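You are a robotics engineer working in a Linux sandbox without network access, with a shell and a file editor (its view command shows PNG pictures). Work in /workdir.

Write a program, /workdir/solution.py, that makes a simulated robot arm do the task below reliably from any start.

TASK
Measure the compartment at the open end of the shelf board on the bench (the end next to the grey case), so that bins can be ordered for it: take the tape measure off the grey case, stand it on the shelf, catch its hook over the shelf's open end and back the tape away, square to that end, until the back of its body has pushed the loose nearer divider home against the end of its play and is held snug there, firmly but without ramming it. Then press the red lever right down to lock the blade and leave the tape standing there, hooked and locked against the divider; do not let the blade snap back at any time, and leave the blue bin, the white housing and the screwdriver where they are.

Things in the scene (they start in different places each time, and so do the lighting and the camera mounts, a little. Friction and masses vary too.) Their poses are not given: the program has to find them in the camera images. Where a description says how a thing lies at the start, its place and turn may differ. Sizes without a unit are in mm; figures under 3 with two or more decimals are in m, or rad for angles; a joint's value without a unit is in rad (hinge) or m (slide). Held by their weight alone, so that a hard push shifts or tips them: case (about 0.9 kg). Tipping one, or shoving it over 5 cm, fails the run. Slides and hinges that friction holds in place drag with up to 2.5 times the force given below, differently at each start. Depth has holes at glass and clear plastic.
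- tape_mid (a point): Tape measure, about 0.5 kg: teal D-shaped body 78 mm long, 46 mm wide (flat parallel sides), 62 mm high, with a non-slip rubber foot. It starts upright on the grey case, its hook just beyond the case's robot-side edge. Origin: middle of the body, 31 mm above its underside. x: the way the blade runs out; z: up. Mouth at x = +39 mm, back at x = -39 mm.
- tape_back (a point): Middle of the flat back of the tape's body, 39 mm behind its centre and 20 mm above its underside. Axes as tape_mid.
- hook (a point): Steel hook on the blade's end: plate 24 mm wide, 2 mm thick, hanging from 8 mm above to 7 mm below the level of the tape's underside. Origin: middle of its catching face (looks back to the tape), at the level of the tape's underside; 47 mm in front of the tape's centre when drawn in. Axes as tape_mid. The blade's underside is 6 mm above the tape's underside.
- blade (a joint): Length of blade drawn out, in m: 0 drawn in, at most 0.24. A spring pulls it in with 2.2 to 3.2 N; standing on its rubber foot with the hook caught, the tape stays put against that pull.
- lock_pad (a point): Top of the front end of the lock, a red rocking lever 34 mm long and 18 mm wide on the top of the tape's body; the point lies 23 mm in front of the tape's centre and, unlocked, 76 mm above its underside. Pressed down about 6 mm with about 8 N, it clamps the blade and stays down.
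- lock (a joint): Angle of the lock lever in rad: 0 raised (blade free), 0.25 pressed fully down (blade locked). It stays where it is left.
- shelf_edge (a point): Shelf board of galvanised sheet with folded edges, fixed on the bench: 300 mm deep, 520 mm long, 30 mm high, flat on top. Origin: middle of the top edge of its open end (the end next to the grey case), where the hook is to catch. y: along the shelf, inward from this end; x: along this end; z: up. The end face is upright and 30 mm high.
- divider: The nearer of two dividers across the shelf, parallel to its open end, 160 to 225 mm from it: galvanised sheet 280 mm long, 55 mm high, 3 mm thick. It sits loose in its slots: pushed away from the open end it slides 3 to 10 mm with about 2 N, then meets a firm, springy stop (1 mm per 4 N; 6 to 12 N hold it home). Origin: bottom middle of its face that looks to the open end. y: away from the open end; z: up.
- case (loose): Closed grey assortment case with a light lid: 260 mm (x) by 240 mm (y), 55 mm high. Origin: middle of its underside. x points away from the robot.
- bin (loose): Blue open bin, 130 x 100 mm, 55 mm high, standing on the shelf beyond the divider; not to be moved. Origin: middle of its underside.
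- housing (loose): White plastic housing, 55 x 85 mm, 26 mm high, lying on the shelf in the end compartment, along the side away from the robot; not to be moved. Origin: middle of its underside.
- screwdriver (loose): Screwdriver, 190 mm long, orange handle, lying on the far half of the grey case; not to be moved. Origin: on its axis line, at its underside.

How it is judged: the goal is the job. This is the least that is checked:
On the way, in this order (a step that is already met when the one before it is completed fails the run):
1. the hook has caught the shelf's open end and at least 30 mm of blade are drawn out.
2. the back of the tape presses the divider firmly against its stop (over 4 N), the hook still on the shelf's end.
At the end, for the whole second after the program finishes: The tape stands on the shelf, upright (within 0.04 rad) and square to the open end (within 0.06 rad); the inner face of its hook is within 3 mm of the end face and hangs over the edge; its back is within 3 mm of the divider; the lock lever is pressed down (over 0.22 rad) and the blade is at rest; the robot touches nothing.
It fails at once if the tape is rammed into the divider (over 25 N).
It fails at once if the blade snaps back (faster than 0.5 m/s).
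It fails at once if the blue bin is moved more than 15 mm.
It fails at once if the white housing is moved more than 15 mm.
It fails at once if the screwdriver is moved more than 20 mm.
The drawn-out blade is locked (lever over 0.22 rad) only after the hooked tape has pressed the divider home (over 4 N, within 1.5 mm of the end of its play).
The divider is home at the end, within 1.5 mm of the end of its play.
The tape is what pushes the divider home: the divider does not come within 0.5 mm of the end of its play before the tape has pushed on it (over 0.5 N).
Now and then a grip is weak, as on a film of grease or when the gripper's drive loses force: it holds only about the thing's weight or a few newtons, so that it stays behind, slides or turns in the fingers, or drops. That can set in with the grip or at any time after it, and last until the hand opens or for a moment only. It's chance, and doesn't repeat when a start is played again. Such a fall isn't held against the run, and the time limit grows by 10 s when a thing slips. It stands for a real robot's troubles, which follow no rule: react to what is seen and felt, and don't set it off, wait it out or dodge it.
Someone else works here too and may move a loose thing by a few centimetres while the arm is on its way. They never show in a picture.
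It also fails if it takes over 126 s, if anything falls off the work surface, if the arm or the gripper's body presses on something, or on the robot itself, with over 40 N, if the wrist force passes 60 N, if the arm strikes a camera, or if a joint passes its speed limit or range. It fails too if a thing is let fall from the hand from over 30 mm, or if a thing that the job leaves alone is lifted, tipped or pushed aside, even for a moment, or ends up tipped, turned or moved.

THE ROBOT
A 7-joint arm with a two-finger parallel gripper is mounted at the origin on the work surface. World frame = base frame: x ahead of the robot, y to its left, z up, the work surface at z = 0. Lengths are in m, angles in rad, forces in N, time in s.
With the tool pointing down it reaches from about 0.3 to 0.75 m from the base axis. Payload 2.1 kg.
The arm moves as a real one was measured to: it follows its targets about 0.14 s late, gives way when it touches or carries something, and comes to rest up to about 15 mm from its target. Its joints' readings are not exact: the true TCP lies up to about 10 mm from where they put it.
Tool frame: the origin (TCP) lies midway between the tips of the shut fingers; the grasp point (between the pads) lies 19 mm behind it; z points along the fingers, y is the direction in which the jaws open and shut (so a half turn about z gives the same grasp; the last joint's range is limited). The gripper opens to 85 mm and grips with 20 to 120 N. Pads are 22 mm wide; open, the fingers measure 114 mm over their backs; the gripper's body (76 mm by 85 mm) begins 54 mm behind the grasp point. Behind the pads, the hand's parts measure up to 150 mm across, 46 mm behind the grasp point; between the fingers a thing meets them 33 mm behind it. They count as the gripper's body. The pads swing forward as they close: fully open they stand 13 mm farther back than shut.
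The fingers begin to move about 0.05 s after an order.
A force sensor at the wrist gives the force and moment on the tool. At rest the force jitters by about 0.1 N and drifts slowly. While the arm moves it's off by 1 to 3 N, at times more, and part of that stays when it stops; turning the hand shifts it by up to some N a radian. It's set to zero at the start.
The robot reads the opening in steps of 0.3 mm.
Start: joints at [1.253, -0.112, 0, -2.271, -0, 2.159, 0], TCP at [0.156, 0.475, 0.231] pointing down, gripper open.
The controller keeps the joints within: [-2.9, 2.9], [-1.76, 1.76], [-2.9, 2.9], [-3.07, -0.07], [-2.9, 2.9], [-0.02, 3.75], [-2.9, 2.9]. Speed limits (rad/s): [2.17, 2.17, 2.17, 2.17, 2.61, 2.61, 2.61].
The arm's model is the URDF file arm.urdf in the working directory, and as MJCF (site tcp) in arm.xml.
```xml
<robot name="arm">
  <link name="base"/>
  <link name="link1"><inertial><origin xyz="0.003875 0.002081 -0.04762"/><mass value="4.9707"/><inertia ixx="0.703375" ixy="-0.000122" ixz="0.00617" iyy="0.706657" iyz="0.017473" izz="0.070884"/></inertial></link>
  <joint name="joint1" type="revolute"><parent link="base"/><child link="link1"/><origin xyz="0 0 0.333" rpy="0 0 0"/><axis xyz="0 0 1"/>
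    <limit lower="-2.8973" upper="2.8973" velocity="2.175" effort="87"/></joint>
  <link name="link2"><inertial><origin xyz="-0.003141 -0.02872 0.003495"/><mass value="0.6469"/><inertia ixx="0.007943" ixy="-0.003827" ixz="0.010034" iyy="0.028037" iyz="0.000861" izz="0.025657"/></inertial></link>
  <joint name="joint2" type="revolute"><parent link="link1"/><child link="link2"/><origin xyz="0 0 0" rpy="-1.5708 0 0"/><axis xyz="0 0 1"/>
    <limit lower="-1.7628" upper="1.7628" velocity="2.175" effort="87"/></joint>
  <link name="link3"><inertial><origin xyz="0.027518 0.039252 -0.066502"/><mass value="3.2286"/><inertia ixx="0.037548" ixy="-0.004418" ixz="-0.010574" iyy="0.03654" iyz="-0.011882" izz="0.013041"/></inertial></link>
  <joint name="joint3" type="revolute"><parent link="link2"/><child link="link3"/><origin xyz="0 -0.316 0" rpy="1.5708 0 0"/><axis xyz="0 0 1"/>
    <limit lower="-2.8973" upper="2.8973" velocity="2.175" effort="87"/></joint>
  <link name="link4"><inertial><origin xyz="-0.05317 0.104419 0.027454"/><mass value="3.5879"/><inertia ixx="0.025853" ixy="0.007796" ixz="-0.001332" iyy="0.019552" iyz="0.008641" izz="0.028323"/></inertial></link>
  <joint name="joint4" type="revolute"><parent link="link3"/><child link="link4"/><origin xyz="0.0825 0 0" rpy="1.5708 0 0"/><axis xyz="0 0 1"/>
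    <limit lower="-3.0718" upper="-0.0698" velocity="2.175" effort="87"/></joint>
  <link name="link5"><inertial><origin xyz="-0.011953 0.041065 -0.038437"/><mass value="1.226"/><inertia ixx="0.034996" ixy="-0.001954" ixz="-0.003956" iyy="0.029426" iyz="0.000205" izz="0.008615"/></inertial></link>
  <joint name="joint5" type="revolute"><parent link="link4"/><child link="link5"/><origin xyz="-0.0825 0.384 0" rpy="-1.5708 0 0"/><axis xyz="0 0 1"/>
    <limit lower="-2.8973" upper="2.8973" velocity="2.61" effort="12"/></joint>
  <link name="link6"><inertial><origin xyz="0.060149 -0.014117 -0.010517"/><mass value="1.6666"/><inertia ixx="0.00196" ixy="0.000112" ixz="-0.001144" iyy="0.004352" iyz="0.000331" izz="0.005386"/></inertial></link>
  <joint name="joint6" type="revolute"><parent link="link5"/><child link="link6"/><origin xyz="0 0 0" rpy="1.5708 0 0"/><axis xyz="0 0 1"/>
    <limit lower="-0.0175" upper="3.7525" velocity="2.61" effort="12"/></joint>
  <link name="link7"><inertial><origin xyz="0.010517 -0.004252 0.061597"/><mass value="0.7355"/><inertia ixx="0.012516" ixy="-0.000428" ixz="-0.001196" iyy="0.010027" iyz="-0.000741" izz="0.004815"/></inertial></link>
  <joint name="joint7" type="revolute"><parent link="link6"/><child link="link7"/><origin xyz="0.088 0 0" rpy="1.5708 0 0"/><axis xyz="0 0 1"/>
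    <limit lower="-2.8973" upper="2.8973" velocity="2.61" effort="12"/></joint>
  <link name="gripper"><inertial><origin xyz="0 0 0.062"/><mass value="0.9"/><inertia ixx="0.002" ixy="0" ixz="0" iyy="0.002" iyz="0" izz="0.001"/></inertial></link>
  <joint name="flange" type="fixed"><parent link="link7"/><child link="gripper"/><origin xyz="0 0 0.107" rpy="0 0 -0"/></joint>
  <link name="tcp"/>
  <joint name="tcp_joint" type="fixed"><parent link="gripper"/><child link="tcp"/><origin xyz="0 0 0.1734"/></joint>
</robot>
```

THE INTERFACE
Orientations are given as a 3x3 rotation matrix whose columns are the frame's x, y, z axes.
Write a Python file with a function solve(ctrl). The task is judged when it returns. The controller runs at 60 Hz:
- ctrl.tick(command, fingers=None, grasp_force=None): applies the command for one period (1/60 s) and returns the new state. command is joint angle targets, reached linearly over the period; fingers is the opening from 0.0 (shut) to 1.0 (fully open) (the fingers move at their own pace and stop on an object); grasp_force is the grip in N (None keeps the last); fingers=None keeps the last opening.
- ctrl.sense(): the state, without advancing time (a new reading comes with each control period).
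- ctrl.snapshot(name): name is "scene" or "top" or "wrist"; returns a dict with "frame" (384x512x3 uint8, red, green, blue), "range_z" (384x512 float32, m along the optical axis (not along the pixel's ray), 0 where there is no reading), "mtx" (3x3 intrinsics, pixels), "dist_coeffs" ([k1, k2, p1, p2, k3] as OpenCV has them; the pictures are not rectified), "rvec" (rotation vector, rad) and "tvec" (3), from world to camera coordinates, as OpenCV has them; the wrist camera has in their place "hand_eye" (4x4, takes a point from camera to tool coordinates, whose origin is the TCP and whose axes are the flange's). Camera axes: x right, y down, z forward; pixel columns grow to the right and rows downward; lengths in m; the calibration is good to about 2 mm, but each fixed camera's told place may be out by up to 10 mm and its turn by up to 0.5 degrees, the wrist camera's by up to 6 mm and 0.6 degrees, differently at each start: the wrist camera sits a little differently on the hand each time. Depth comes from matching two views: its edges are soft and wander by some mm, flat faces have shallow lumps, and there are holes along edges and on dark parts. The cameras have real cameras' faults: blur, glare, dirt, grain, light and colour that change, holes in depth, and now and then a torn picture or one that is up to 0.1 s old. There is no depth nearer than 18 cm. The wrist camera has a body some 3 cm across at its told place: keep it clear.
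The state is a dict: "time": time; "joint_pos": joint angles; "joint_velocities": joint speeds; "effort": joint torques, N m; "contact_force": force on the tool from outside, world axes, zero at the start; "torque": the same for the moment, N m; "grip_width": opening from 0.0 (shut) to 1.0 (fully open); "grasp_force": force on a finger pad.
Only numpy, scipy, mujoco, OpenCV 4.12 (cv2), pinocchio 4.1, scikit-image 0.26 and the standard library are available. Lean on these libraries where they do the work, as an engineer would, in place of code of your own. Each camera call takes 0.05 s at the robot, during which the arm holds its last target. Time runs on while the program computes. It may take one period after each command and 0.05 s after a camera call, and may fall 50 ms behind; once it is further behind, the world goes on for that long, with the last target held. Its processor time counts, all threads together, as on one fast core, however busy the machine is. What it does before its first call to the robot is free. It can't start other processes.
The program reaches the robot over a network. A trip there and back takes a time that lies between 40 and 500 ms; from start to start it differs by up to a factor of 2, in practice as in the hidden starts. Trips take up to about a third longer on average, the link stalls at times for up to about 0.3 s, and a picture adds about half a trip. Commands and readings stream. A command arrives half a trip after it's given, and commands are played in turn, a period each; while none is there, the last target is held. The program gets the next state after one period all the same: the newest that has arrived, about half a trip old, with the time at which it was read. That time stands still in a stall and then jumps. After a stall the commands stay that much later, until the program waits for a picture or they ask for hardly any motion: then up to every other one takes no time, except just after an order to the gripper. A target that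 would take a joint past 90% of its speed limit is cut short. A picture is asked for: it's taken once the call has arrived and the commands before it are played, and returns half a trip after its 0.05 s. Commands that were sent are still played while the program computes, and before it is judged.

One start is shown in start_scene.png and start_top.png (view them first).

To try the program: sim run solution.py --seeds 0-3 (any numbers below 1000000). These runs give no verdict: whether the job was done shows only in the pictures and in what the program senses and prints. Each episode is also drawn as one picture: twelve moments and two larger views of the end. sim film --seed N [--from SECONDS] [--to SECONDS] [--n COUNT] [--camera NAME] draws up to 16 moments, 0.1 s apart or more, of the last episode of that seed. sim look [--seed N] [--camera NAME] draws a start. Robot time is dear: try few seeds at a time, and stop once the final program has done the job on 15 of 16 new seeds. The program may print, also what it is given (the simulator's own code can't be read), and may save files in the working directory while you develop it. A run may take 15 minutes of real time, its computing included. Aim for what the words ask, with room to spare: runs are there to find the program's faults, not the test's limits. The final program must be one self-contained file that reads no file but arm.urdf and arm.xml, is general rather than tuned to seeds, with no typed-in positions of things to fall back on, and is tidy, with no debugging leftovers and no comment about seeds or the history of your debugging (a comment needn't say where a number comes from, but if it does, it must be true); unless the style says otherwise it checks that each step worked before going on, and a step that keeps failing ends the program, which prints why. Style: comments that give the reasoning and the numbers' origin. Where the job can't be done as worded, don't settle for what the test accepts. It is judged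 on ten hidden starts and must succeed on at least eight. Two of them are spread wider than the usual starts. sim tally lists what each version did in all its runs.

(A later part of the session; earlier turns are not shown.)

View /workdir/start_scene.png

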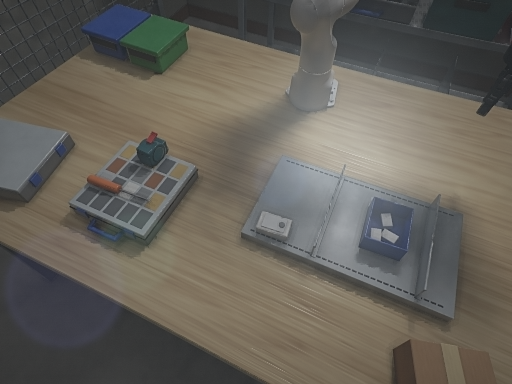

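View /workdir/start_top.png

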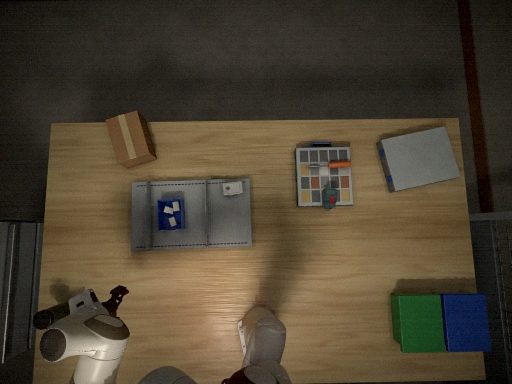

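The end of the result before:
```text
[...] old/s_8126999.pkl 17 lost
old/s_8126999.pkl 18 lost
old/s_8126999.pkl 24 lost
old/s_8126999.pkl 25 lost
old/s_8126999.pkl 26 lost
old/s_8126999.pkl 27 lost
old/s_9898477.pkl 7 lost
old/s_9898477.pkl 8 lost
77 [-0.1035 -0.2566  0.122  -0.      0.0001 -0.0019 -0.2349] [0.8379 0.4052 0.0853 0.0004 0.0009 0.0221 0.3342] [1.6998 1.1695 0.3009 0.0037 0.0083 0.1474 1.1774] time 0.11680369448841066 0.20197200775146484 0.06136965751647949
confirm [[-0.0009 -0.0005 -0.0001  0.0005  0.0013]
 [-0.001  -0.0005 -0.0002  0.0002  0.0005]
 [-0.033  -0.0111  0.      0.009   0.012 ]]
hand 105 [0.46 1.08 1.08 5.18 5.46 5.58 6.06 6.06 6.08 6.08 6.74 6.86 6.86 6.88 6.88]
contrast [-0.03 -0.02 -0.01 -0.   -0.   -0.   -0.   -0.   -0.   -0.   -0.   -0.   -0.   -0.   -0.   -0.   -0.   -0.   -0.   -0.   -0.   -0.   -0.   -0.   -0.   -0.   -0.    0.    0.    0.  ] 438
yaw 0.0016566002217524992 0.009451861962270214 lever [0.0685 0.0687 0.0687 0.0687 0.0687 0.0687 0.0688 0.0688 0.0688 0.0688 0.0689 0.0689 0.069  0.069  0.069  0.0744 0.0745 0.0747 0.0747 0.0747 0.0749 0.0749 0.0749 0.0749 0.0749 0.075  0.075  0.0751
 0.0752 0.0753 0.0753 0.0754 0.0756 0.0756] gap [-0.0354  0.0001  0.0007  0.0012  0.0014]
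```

```bash
cd /workdir && cat -n solution.py | sed -n 1,420p
```

```bash
cd /workdir && cat -n solution.py | sed -n 420,900p
```

```bash
cd /workdir && cat dev/run.py dev/tracing.py dev/t14.py dev/t1.py; ls . dev data | head -120
```

```text
     1	"""Hook a tape measure over the shelf's open end, back it against the divider and lock it.
     2	
     3	A fixed camera gives the rough layout, the wrist camera all the fine positions, and the wrist
     4	force ends every move that ends in contact. The steps:
     5	
     6	1. survey the end compartment;
     7	2. carry the tape, held by its middle, from the case to the shelf, hook beyond the open end;
     8	3. grip it again low and at the rear, draw the blade and push the divider home;
     9	4. let go, check from above, press the lever with the shut fingertips and check again.
    10	
    11	When a step goes wrong the tape is put down, looked at and gripped anew from wherever it stands.
    12	
    13	The tape's frame here has its origin in the middle of the underside, x along the blade, z up.
    14	Units are m, rad, N and s.
    15	"""
    16	from collections import deque
    17	from dataclasses import dataclass
    18	
    19	import cv2
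    20	import mujoco
    21	import numpy as np
    22	from scipy import ndimage
    23	from scipy.optimize import least_squares
    24	from scipy.spatial.transform import Rotation
    25	from scipy.stats import theilslopes
    26	from skimage.morphology import disk
    27	
    28	DT = 1 / 60
    29	UP = np.array([0.0, 0.0, 1.0])
    30	
    31	# From the task's description (the middle of the range where it gives one).
    32	SHELF_HEIGHT, SHELF_DEPTH, SHELF_LENGTH = 0.030, 0.300, 0.520
    33	CASE_HEIGHT = 0.055
    34	TAPE_BACK, TAPE_WIDTH = 0.039, 0.046
    35	HOOK_FACE, HOOK_DROP = 0.047, 0.007
    36	TAPE_WEIGHT, BLADE_PULL = 4.9, 2.7
    37	LEVER_WIDTH, LEVER_SWING = 0.018, 0.25
    38	JAW_SPAN = 0.085
    39	HOME_FORCE = 9.0  # 6 to 12 N hold the divider home; 25 N is ramming it
    40	LOCK_FORCE = 24.0  # the lever takes about 8 N, or up to 2.5 times that
    41	
    42	# The tape's shape as measured in wrist pictures: the body's side profile (x, z), the lever's
    43	# front edge and its rear end. At LEVER_PAD the lever reads 75.5 mm high when up, 69 mm when down.
    44	TAPE_PROFILE = 1e-3 * np.array([(-39, 0), (-39, 48), (-34, 60.5), (10.5, 61), (21.5, 47.5),
    45	                                (37.5, 47.5), (37.5, 0)])
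    46	LEVER_FRONT, LEVER_REAR = np.array([0.029, 0.0, 0.073]), np.array([-0.003, 0.0, 0.069])
    47	LEVER_PAD = np.array([0.021, 0.0, 0.076])
    48	LOCKED_HEIGHT = 0.0708
    49	
    50	# The hand points down with its camera over the tape's front, where it sees lever and blade.
    51	TOOL_ON_TAPE = np.diag([-1.0, 1.0, -1.0])
    52	# TCP in the tape's frame. For carrying: over the centre of mass, the palm (52 mm behind the
    53	# TCP) 6 mm clear of the lever's tip.
    54	CARRY_GRIP = np.array([0.0, 0.0, 0.032])
    55	# For drawing: low and at the rear. The blade pulls some 40 mm below the pads, so in a slack grip
    56	# the tape would rear up and lift its hook off. Here its own weight (5 N at 18 mm) cancels that
    57	# moment (2.7 N at 38 mm), and the pads still stay 10 mm ahead of the tape's back.
    58	DRAW_GRIP = np.array([-0.018, 0.0, 0.024])
    59	GRIP_FORCE = 100.0
    60	VIEW_HEIGHT = 0.130  # TCP over the tape's underside: keeps the lever beyond the 18 cm depth limit
    61	SET_DOWN = 0.031  # tape's middle inside the edge: it stands safely, the hook 16 mm beyond
    62	# Drawing slightly nose down sinks the hook up to 2.5 mm deeper; the blade has 6 mm of room.
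    63	NOSE_DOWN = 0.015
    64	FOOT_LOAD = 1.2  # weight left on the foot: the shelf sets the height but the rubber hardly drags
    65	# Force readings lag the commands by up to about 0.8 s and the arm gives about 0.6 N/mm,
    66	# so 5 mm/s overshoots a force limit by at most 2.5 N.
    67	FEEL_SPEED, DRAW_SPEED, PRESS_SPEED = 0.005, 0.015, 0.012
    68	# In the hand, sinking by 1.2 mm or turning by 0.025 rad looks like this shift of the lever;
    69	# changing light alone makes about half of it.
    70	SLIP_SHIFT = 0.0008
    71	
    72	
    73	class Retry(Exception):
    74	    """A step went wrong in a way that letting go, looking and gripping again can mend."""
    75	
    76	
    77	class Failure(Exception):
    78	    """The job cannot go on."""
    79	
    80	
    81	def unit(v):
    82	    return v / np.linalg.norm(v)
    83	
    84	
    85	def turn(rotvec):
    86	    return Rotation.from_rotvec(rotvec).as_matrix()
    87	
    88	
    89	def upright(heading):
    90	    """The frame with z up and x along the horizontal part of heading."""
    91	    x = unit(np.array([heading[0], heading[1], 0.0]))
    92	    return np.column_stack([x, np.cross(UP, x), UP])
    93	
    94	
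    95	# ---------------------------------------------------------------------------------------- arm
    96	
    97	class Kinematics:
    98	    def __init__(self):
    99	        self.model = mujoco.MjModel.from_xml_path("arm.xml")
   100	        self.data = mujoco.MjData(self.model)
   101	
   102	    def pose(self, q):
   103	        self.data.qpos[:] = q
   104	        mujoco.mj_kinematics(self.model, self.data)
   105	        return self.data.site_xpos[0].copy(), self.data.site_xmat[0].reshape(3, 3).copy()
   106	
   107	    def jacobian(self, q, point=(0, 0, 0)):
   108	        """Jacobian of a point given in tool coordinates."""
   109	        p, R = self.pose(q)
   110	        mujoco.mj_comPos(self.model, self.data)
   111	        J = np.zeros((6, 7))
   112	        mujoco.mj_jac(self.model, self.data, J[:3], J[3:], p + R @ point, self.model.site_bodyid[0])
   113	        return J
   114	
   115	    def joint_step(self, q, shift, spin, free):
   116	        """Least-squares step of the free joints; with too few of them, position wins over turn."""
   117	        weights = np.array([1, 1, 1, 0.05, 0.05, 0.05])
   118	        J = weights[:, None] * self.jacobian(q) * free
   119	        return np.linalg.solve(J.T @ J + 1e-8 * np.eye(7), J.T @ (weights * np.r_[shift, spin]))
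   120	
   121	    def solve(self, q, p, R, free):
   122	        low, high = self.model.jnt_range.T
   123	        for _ in range(20):
   124	            p0, R0 = self.pose(q)
   125	            step = self.joint_step(q, p - p0, Rotation.from_matrix(R @ R0.T).as_rotvec(), free)
   126	            q = q + np.clip(step, -0.2, 0.2)
   127	            if np.abs(step).max() < 1e-5 and np.all((q > low + 0.06) & (q < high - 0.06)):
   128	                return q
   129	        raise Failure(f"the hand cannot reach {p.round(3)} in the attitude needed")
   130	
   131	
   132	class Arm:
   133	    """Streams joint targets, offset so that friction and loads do not pull the hand off its path.
   134	
   135	    The arm acts as a spring, torque = K (target - q), against dry friction in each joint. Left
   136	    alone, that makes errors as large as the 7 mm by which the hook can catch. The constants were
   137	    identified on this arm from its effort readings at rest and in slow single-joint sweeps.
   138	    """
   139	    JOINT_STIFFNESS = np.diag([40.0, 30, 50, 25, 35, 25, 10])
   140	    FLANGE_STIFFNESS = np.diag([400.0, 400, 400, 15, 15, 15])
   141	    FLANGE = np.array([0.0, 0.0, -0.1734])
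   142	    FRICTION_MIDDLE = np.array([0.19, -1.39, 0.10, 0.59, 0.0, 0.0, 0.07])
   143	    FRICTION_HALF = np.array([0.90, 1.42, 0.76, 0.82, 1.07, 0.49, 0.385])
   144	    # Joints that may move. Joint 3 is redundant. Joint 5 sets the tape's pitch on the shelf, and
   145	    # while the blade is out its own friction is the surest way to hold that.
   146	    FREE = np.array([1, 1, 0, 1, 1, 1, 1])
   147	    KEEP_PITCH = np.array([1, 1, 0, 1, 0, 1, 1])
   148	    SETTLE = 0.45  # three times the arm's 0.14 s lag
   149	
   150	    def __init__(self, ctrl, kinematics):
   151	        self.ctrl, self.kin = ctrl, kinematics
   152	        self.state = ctrl.sense()
   153	        self.history = deque([self.state], maxlen=12)
   154	        self.free = self.FREE
   155	        self.fingers = 1.0
   156	        self.lift = 0.0  # upward force that the hand is to exert
   157	        self.push, self.push_point = np.zeros(3), np.zeros(3)  # further force, and where on the tool
   158	        self.trip = 0.5  # the network's round trip; refined with each picture
   159	        self.adopt_pose()
   160	
   161	    def adopt_pose(self):
   162	        """Take the measured pose as the wanted one, each joint mid-way in its friction band."""
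   163	        self.q = np.array(self.state["joint_pos"], float)
   164	        self.p, self.R = self.kin.pose(self.q)
   165	        self.lean = np.zeros(7)  # -1 to 1: the way each joint is being driven against friction
   166	
   167	    def pose(self):
   168	        return self.kin.pose(self.state["joint_pos"])
   169	
   170	    def force(self, samples=8):
   171	        return np.mean([s["contact_force"] for s in list(self.history)[-samples:]], axis=0)
   172	
   173	    def gap(self):
   174	        return self.state["grip_width"] * JAW_SPAN
   175	
   176	    def stiffness(self):
   177	        J = self.kin.jacobian(self.q, self.FLANGE)
   178	        return self.JOINT_STIFFNESS + J.T @ self.FLANGE_STIFFNESS @ J
   179	
   180	    def aim(self, p, R, shift=None):
   181	        """Set the wanted pose. Friction is offset along the step taken, or along shift if given."""
   182	        q = self.kin.solve(self.q, p, R, self.free)
   183	        motion = q - self.q if shift is None else self.kin.joint_step(q, shift, np.zeros(3), self.free)
   184	        # A reversal takes 0.8 mrad of wanted motion, and some periods so as not to jolt the arm.
   185	        self.lean = np.clip(self.lean + np.clip(motion / 4e-4, -0.3, 0.3), -1, 1)
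   186	        self.q, self.p, self.R = q, p, R
   187	
   188	    def tick(self):
   189	        torque = (self.FRICTION_MIDDLE + self.FRICTION_HALF * self.lean
   190	                  + self.kin.jacobian(self.q)[:3].T @ (self.lift * UP)
   191	                  + self.kin.jacobian(self.q, self.push_point)[:3].T @ self.push)
   192	        state = self.ctrl.tick(self.q + np.linalg.solve(self.stiffness(), torque), self.fingers, GRIP_FORCE)
   193	        if state["time"] > self.state["time"]:  # a stalled link repeats its last reading
   194	            self.history.append(state)
   195	        self.state = state
   196	
   197	    def hold(self, seconds):
   198	        for _ in range(round(seconds / DT)):
   199	            self.tick()
   200	
   201	    def relax(self):
   202	        """Let the last move finish, then stop leaning on the joints' friction."""
   203	        self.hold(self.SETTLE)
   204	        self.lean[:] = 0
   205	
   206	    def rest(self):
   207	        """Wait until readings from after the last command show arm and fingers standing still."""
   208	        earliest = self.state["time"] + self.trip + 0.3
   209	        while self.state["time"] < earliest + 1.5:
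   210	            self.tick()
   211	            recent = np.array([np.r_[s["joint_pos"], s["grip_width"] / 20] for s in self.history])
   212	            if self.state["time"] > earliest and np.ptp(recent[-8:], axis=0).max() < 4e-4:
   213	                return
   214	
   215	    def load(self, lift, push=(0, 0, 0), seconds=0.3):
   216	        """Ramp the forces that the hand is to exert."""
   217	        steps = round(seconds / DT)
   218	        for self.lift, self.push in zip(np.linspace(self.lift, lift, steps), np.linspace(self.push, push, steps)):
   219	            self.tick()
   220	
   221	    def move(self, p, R=None, speed=0.2, stop=None, via=None):
   222	        """Minimum-jerk move at a mean speed, bent towards via. False if stop() cut it short."""
   223	        p0, R0 = self.p, self.R
   224	        via = (p0 + p) / 2 if via is None else via
   225	        spin = Rotation.from_matrix((R0 if R is None else R) @ R0.T).as_rotvec()
   226	        length = np.linalg.norm(via - p0) + np.linalg.norm(p - via)
   227	        # A mean 0.7 rad/s peaks at half the wrist's speed limit; the last term keeps the
   228	        # acceleration under 1.2 m/s^2.
   229	        seconds = max(length / speed, np.linalg.norm(spin) / 0.7, 0.3 + 2.2 * np.sqrt(length))
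   230	        for t in np.linspace(0, 1, round(seconds / DT) + 1)[1:]:
   231	            s = t ** 3 * (10 - 15 * t + 6 * t * t)
   232	            self.aim((1 - s) ** 2 * p0 + 2 * s * (1 - s) * via + s * s * p, turn(s * spin) @ R0)
   233	            self.tick()
   234	            if stop and stop():
   235	                return False
   236	        return True
   237	
   238	    def advance(self, direction, distance, speed, zero, limit, watch=None):
   239	        """Move against a resistance. True once it reaches limit, False if distance runs out first.
   240	
   241	        The arm's spring acts at the flange, so merely running the target ahead would tip a
   242	        blocked hand over. The resistance felt is therefore taken out of the spring's stretch and
   243	        applied as a pure force at push_point. The limit is met on the readings still to come,
   244	        as far as half of it: a blocked hand's force keeps rising for one round trip.
   245	        """
   246	        step = self.kin.joint_step(self.q, direction, np.zeros(3), self.free)
   247	        k = step @ self.stiffness() @ step
   248	        limit = max(limit / 2, limit - k * speed * (self.trip + 0.2))
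   249	        felt = self.push @ direction
   250	        start, lead = self.p + direction * felt / k, 0.0
   251	        while lead < distance:
   252	            step = DT * speed * min(1.0, 0.4 + min(lead, distance - lead) / 0.004)  # soft at both ends
   253	            lead += step
   254	            resistance = (zero - self.force()) @ direction
   255	            felt += 0.15 * (max(resistance, 0.0) - felt)
   256	            self.push = felt * direction
   257	            self.aim(start + (lead - felt / k) * direction, self.R, step * direction)
   258	            self.tick()
   259	            if watch:
   260	                watch()
   261	            if resistance > limit:
   262	                return True
   263	        return False
   264	
   265	    def snapshot(self, camera):
   266	        before = self.state["time"]
   267	        picture = self.ctrl.snapshot(camera)
   268	        self.state = self.ctrl.sense()
   269	        self.history.append(self.state)
   270	        trip = (self.state["time"] - before - 0.05) / 1.5  # a picture takes 1.5 trips and 0.05 s
   271	        self.trip += 0.3 * (np.clip(trip, 0.05, 0.7) - self.trip)
   272	        return picture
   273	
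   274	
   275	# ------------------------------------------------------------------------------------- vision
   276	
   277	class View:
   278	    """One picture as points in the world, levelled on the bench.
   279	
   280	    Camera mount and joint readings tilt the raw points by up to about 0.01 rad. The bench shows
   281	    the true vertical, so the points are turned about pivot (the TCP, for the wrist camera).
   282	    """
   283	
   284	    def __init__(self, picture, R, origin, pivot):
   285	        self.frame, depth, self.mtx = picture["frame"], picture["range_z"], picture["mtx"]
   286	        pixels = np.dstack(np.indices(depth.shape, dtype=np.float32)[::-1])
   287	        if np.any(picture["dist_coeffs"]):
   288	            rays = cv2.undistortPoints(pixels.reshape(-1, 1, 2), self.mtx, picture["dist_coeffs"])
   289	        else:
   290	            rays = (pixels - self.mtx[:2, 2]) / self.mtx.diagonal()[:2]
   291	        local = np.dstack([rays.reshape(pixels.shape) * depth[..., None], depth])
   292	
   293	        # The bench is the lowest surface near z = 0; the bands narrow to well under the shelf's height.
   294	        sample = local[::4, ::4] @ R.T + origin
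   295	        usable = (depth[::4, ::4] > 0) & (np.abs(sample[..., 2]) < 0.045)
   296	        usable &= np.linalg.norm(sample[..., :2] - origin[:2], axis=-1) < 0.8
   297	        if usable.sum() < 200:
   298	            raise ValueError("no bench in the picture")
   299	        design = np.dstack([sample[..., :2] - pivot[:2], np.ones(usable.shape)])
   300	        plane = np.array([0.0, 0.0, np.percentile(sample[usable][:, 2], 10)])
   301	        for band in (0.012, 0.007, 0.005):
   302	            bench = usable & (np.abs(sample[..., 2] - design @ plane) < band)
   303	            plane = np.linalg.lstsq(design[bench], sample[bench][:, 2], rcond=None)[0]
   304	        self.level, self.bench = turn([-plane[1], plane[0], 0.0]), plane[2]
   305	        self.R, self.origin = self.level @ R, self.level @ (origin - pivot) + pivot
   306	        self.points = local @ self.R.T + self.origin
   307	        self.height = np.where(depth > 0, self.points[..., 2] - self.bench, -1.0)
   308	
   309	    def sample(self, image, points):
   310	        """Interpolated values of an image at the places where points in the world appear."""
   311	        local = (points - self.origin) @ self.R
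   312	        u, v, _ = np.moveaxis(local / local[..., 2:] @ self.mtx.T, -1, 0)
   313	        return ndimage.map_coordinates(image, [v, u], order=1)
   314	
   315	
   316	@dataclass
   317	class Shelf:
   318	    edge: np.ndarray  # middle of the open end's top edge
   319	    inward: np.ndarray
   320	
   321	    @property
   322	    def across(self):
   323	        return np.cross(self.inward, UP)
   324	
   325	    def coords(self, points):
   326	        """Distance in from the open end, and sideways from the middle."""
   327	        return (points - self.edge) @ self.inward, (points - self.edge) @ self.across
   328	
   329	
   330	@dataclass
   331	class Tape:
   332	    p: np.ndarray
   333	    R: np.ndarray
   334	    flat: bool = True
   335	    lever_height: float = np.nan
   336	
   337	
   338	def rectangle(points):
   339	    """Centre, short side and long side of the smallest rectangle round the points, in plan."""
   340	    corners = cv2.boxPoints(cv2.minAreaRect(points[:, :2].astype(np.float32))).astype(float)
   341	    return corners.mean(axis=0), *sorted(np.diff(corners[:3], axis=0), key=np.linalg.norm)
   342	
   343	
   344	def find_mount_offset(picture):
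   345	    """How far the wrist camera sits from its told place, from the open pads' dark outline.
   346	
   347	    The told place may be 6 mm out, too much for the palm's clearance and the 18 mm lever.
   348	    """
   349	    hand_eye, mtx = picture["hand_eye"], picture["mtx"]
   350	
   351	    def project(points, offset):
   352	        local = (points - hand_eye[:3, 3] - offset[..., None, :]) @ hand_eye[:3, :3]
   353	        return (local / local[..., 2:] @ mtx.T)[..., :2]
   354	
   355	    # Three edges of a pad in tool coordinates: 22 mm wide, 13 mm back, 42.5 mm out, and a further
   356	    # 0.4 mm out because blur eats into the dark side.
   357	    edges = 1e-3 * np.array([[(-11, 49.4, -15), (-11, 43.9, -15)], [(-8, 42.9, -13), (8, 42.9, -13)],
   358	                             [(11, 42.9, -17), (11, 42.9, -34)]])
   359	    points, normals = [], []
   360	    for side in (1, -1):
   361	        for ends in edges * [1, side, 1]:
   362	            along = unit(np.diff(project(ends, np.zeros(3)), axis=0)[0])
   363	            points += list(np.linspace(*ends, 8))
   364	            normals += [side * np.array([along[1], -along[0]])] * 8
   365	    light = cv2.GaussianBlur(picture["frame"].astype(np.float32).mean(axis=2) ** 2, (0, 0), 1.0)
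   366	    gradient = np.gradient(light / (np.percentile(light, 70) + 1))[::-1]
   367	    offset = np.zeros(3)
   368	    for reach, count in ((0.009, 19), (0.003, 13), (0.001, 9)):
   369	        steps = np.linspace(-reach, reach, count)
   370	        grid = offset + np.stack(np.meshgrid(steps, steps, steps), axis=-1).reshape(-1, 3)
   371	        u, v = np.moveaxis(project(np.array(points), grid), -1, 0)
   372	        contrast = sum(ndimage.map_coordinates(g, [v, u], order=1) * n
   373	                       for g, n in zip(gradient, np.transpose(normals))).mean(axis=1)
   374	        offset = grid[np.argmax(contrast)]
   375	    return offset if contrast.max() > 0.05 and np.abs(offset).max() < 0.010 else None
   376	
   377	
   378	def find_layout(view):
   379	    """Rough shelf and tape from a fixed camera; the open end is the one nearer the tape."""
   380	    x, y, _ = np.moveaxis(view.points, -1, 0)
   381	    in_reach = (x > 0.2) & (np.hypot(x, y) < 0.95)
   382	    board = in_reach & (np.abs(view.height - SHELF_HEIGHT) < 0.012)
   383	    labels, count = ndimage.label(ndimage.binary_opening(ndimage.binary_closing(board, iterations=3), iterations=3))
   384	    if not count:
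   385	        return None
   386	    centre, short, long = rectangle(view.points[board & (labels == 1 + np.argmax(np.bincount(labels.ravel())[1:]))])
   387	    if abs(np.linalg.norm(short) - SHELF_DEPTH) > 0.06 or abs(np.linalg.norm(long) - SHELF_LENGTH) > 0.08:
   388	        return None
   389	    # The tape is the tall thing, off the shelf, that has the case's lid round it.
   390	    off_shelf = ((np.abs((view.points[..., :2] - centre) @ unit(long)) > SHELF_LENGTH / 2 + 0.02)
   391	                 | (np.abs((view.points[..., :2] - centre) @ unit(short)) > SHELF_DEPTH / 2 + 0.02))
   392	    tall = in_reach & off_shelf & (view.height > CASE_HEIGHT + 0.035) & (view.height < CASE_HEIGHT + 0.09)
   393	    lid = off_shelf & (np.abs(view.height - CASE_HEIGHT) < 0.012)
   394	    score = ndimage.gaussian_filter(1.0 * tall, 3) * ndimage.gaussian_filter(1.0 * lid, 12)
   395	    if score.max() < 0.12:
   396	        return None
   397	    position = np.median(view.points[tall & (score > 0.7 * score.max())], axis=0)[:2]
   398	    long *= np.sign(long @ (centre - position))
   399	    shelf = Shelf(np.r_[centre - long / 2, SHELF_HEIGHT], np.r_[unit(long), 0.0])
   400	    position = np.r_[position, CASE_HEIGHT]
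   401	    return shelf, Tape(position, upright(-shelf.across * (shelf.across @ position)))  # hook towards the robot
   402	
   403	
   404	def find_shelf(view, guess):
   405	    """Refine the open end: a line through the foremost points of the board's top, strip by strip."""
   406	    s, t = guess.coords(view.points)
   407	    top = (np.abs(view.height - SHELF_HEIGHT) < 0.004) & (s > -0.04) & (s < 0.12) & (np.abs(t) < 0.2)
   408	    top &= ndimage.binary_opening(ndimage.binary_closing(top, iterations=2), iterations=3)
   409	    s, t = s[top], t[top]
   410	    front = np.array([(a, s[strip].min()) for a in np.arange(-0.12, 0.121, 0.005)
   411	                      if (strip := np.abs(t - a) < 0.0025).any()])
   412	    if len(front) < 25:
   413	        return None
   414	    line = theilslopes(front[:, 1], front[:, 0], method="joint")
   415	    on_line = np.abs(front[:, 1] - line.intercept - line.slope * front[:, 0]) < 0.002  # drops holes in the depth
   416	    if on_line.sum() < 20:
   417	        return None
   418	    slope, shift = np.polyfit(*front[on_line].T, 1)
   419	    shelf = Shelf(guess.edge + shift * guess.inward, unit(guess.inward - slope * guess.across))
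   420	    low, high = np.percentile(shelf.coords(view.points[top])[1], [0.3, 99.7])
```

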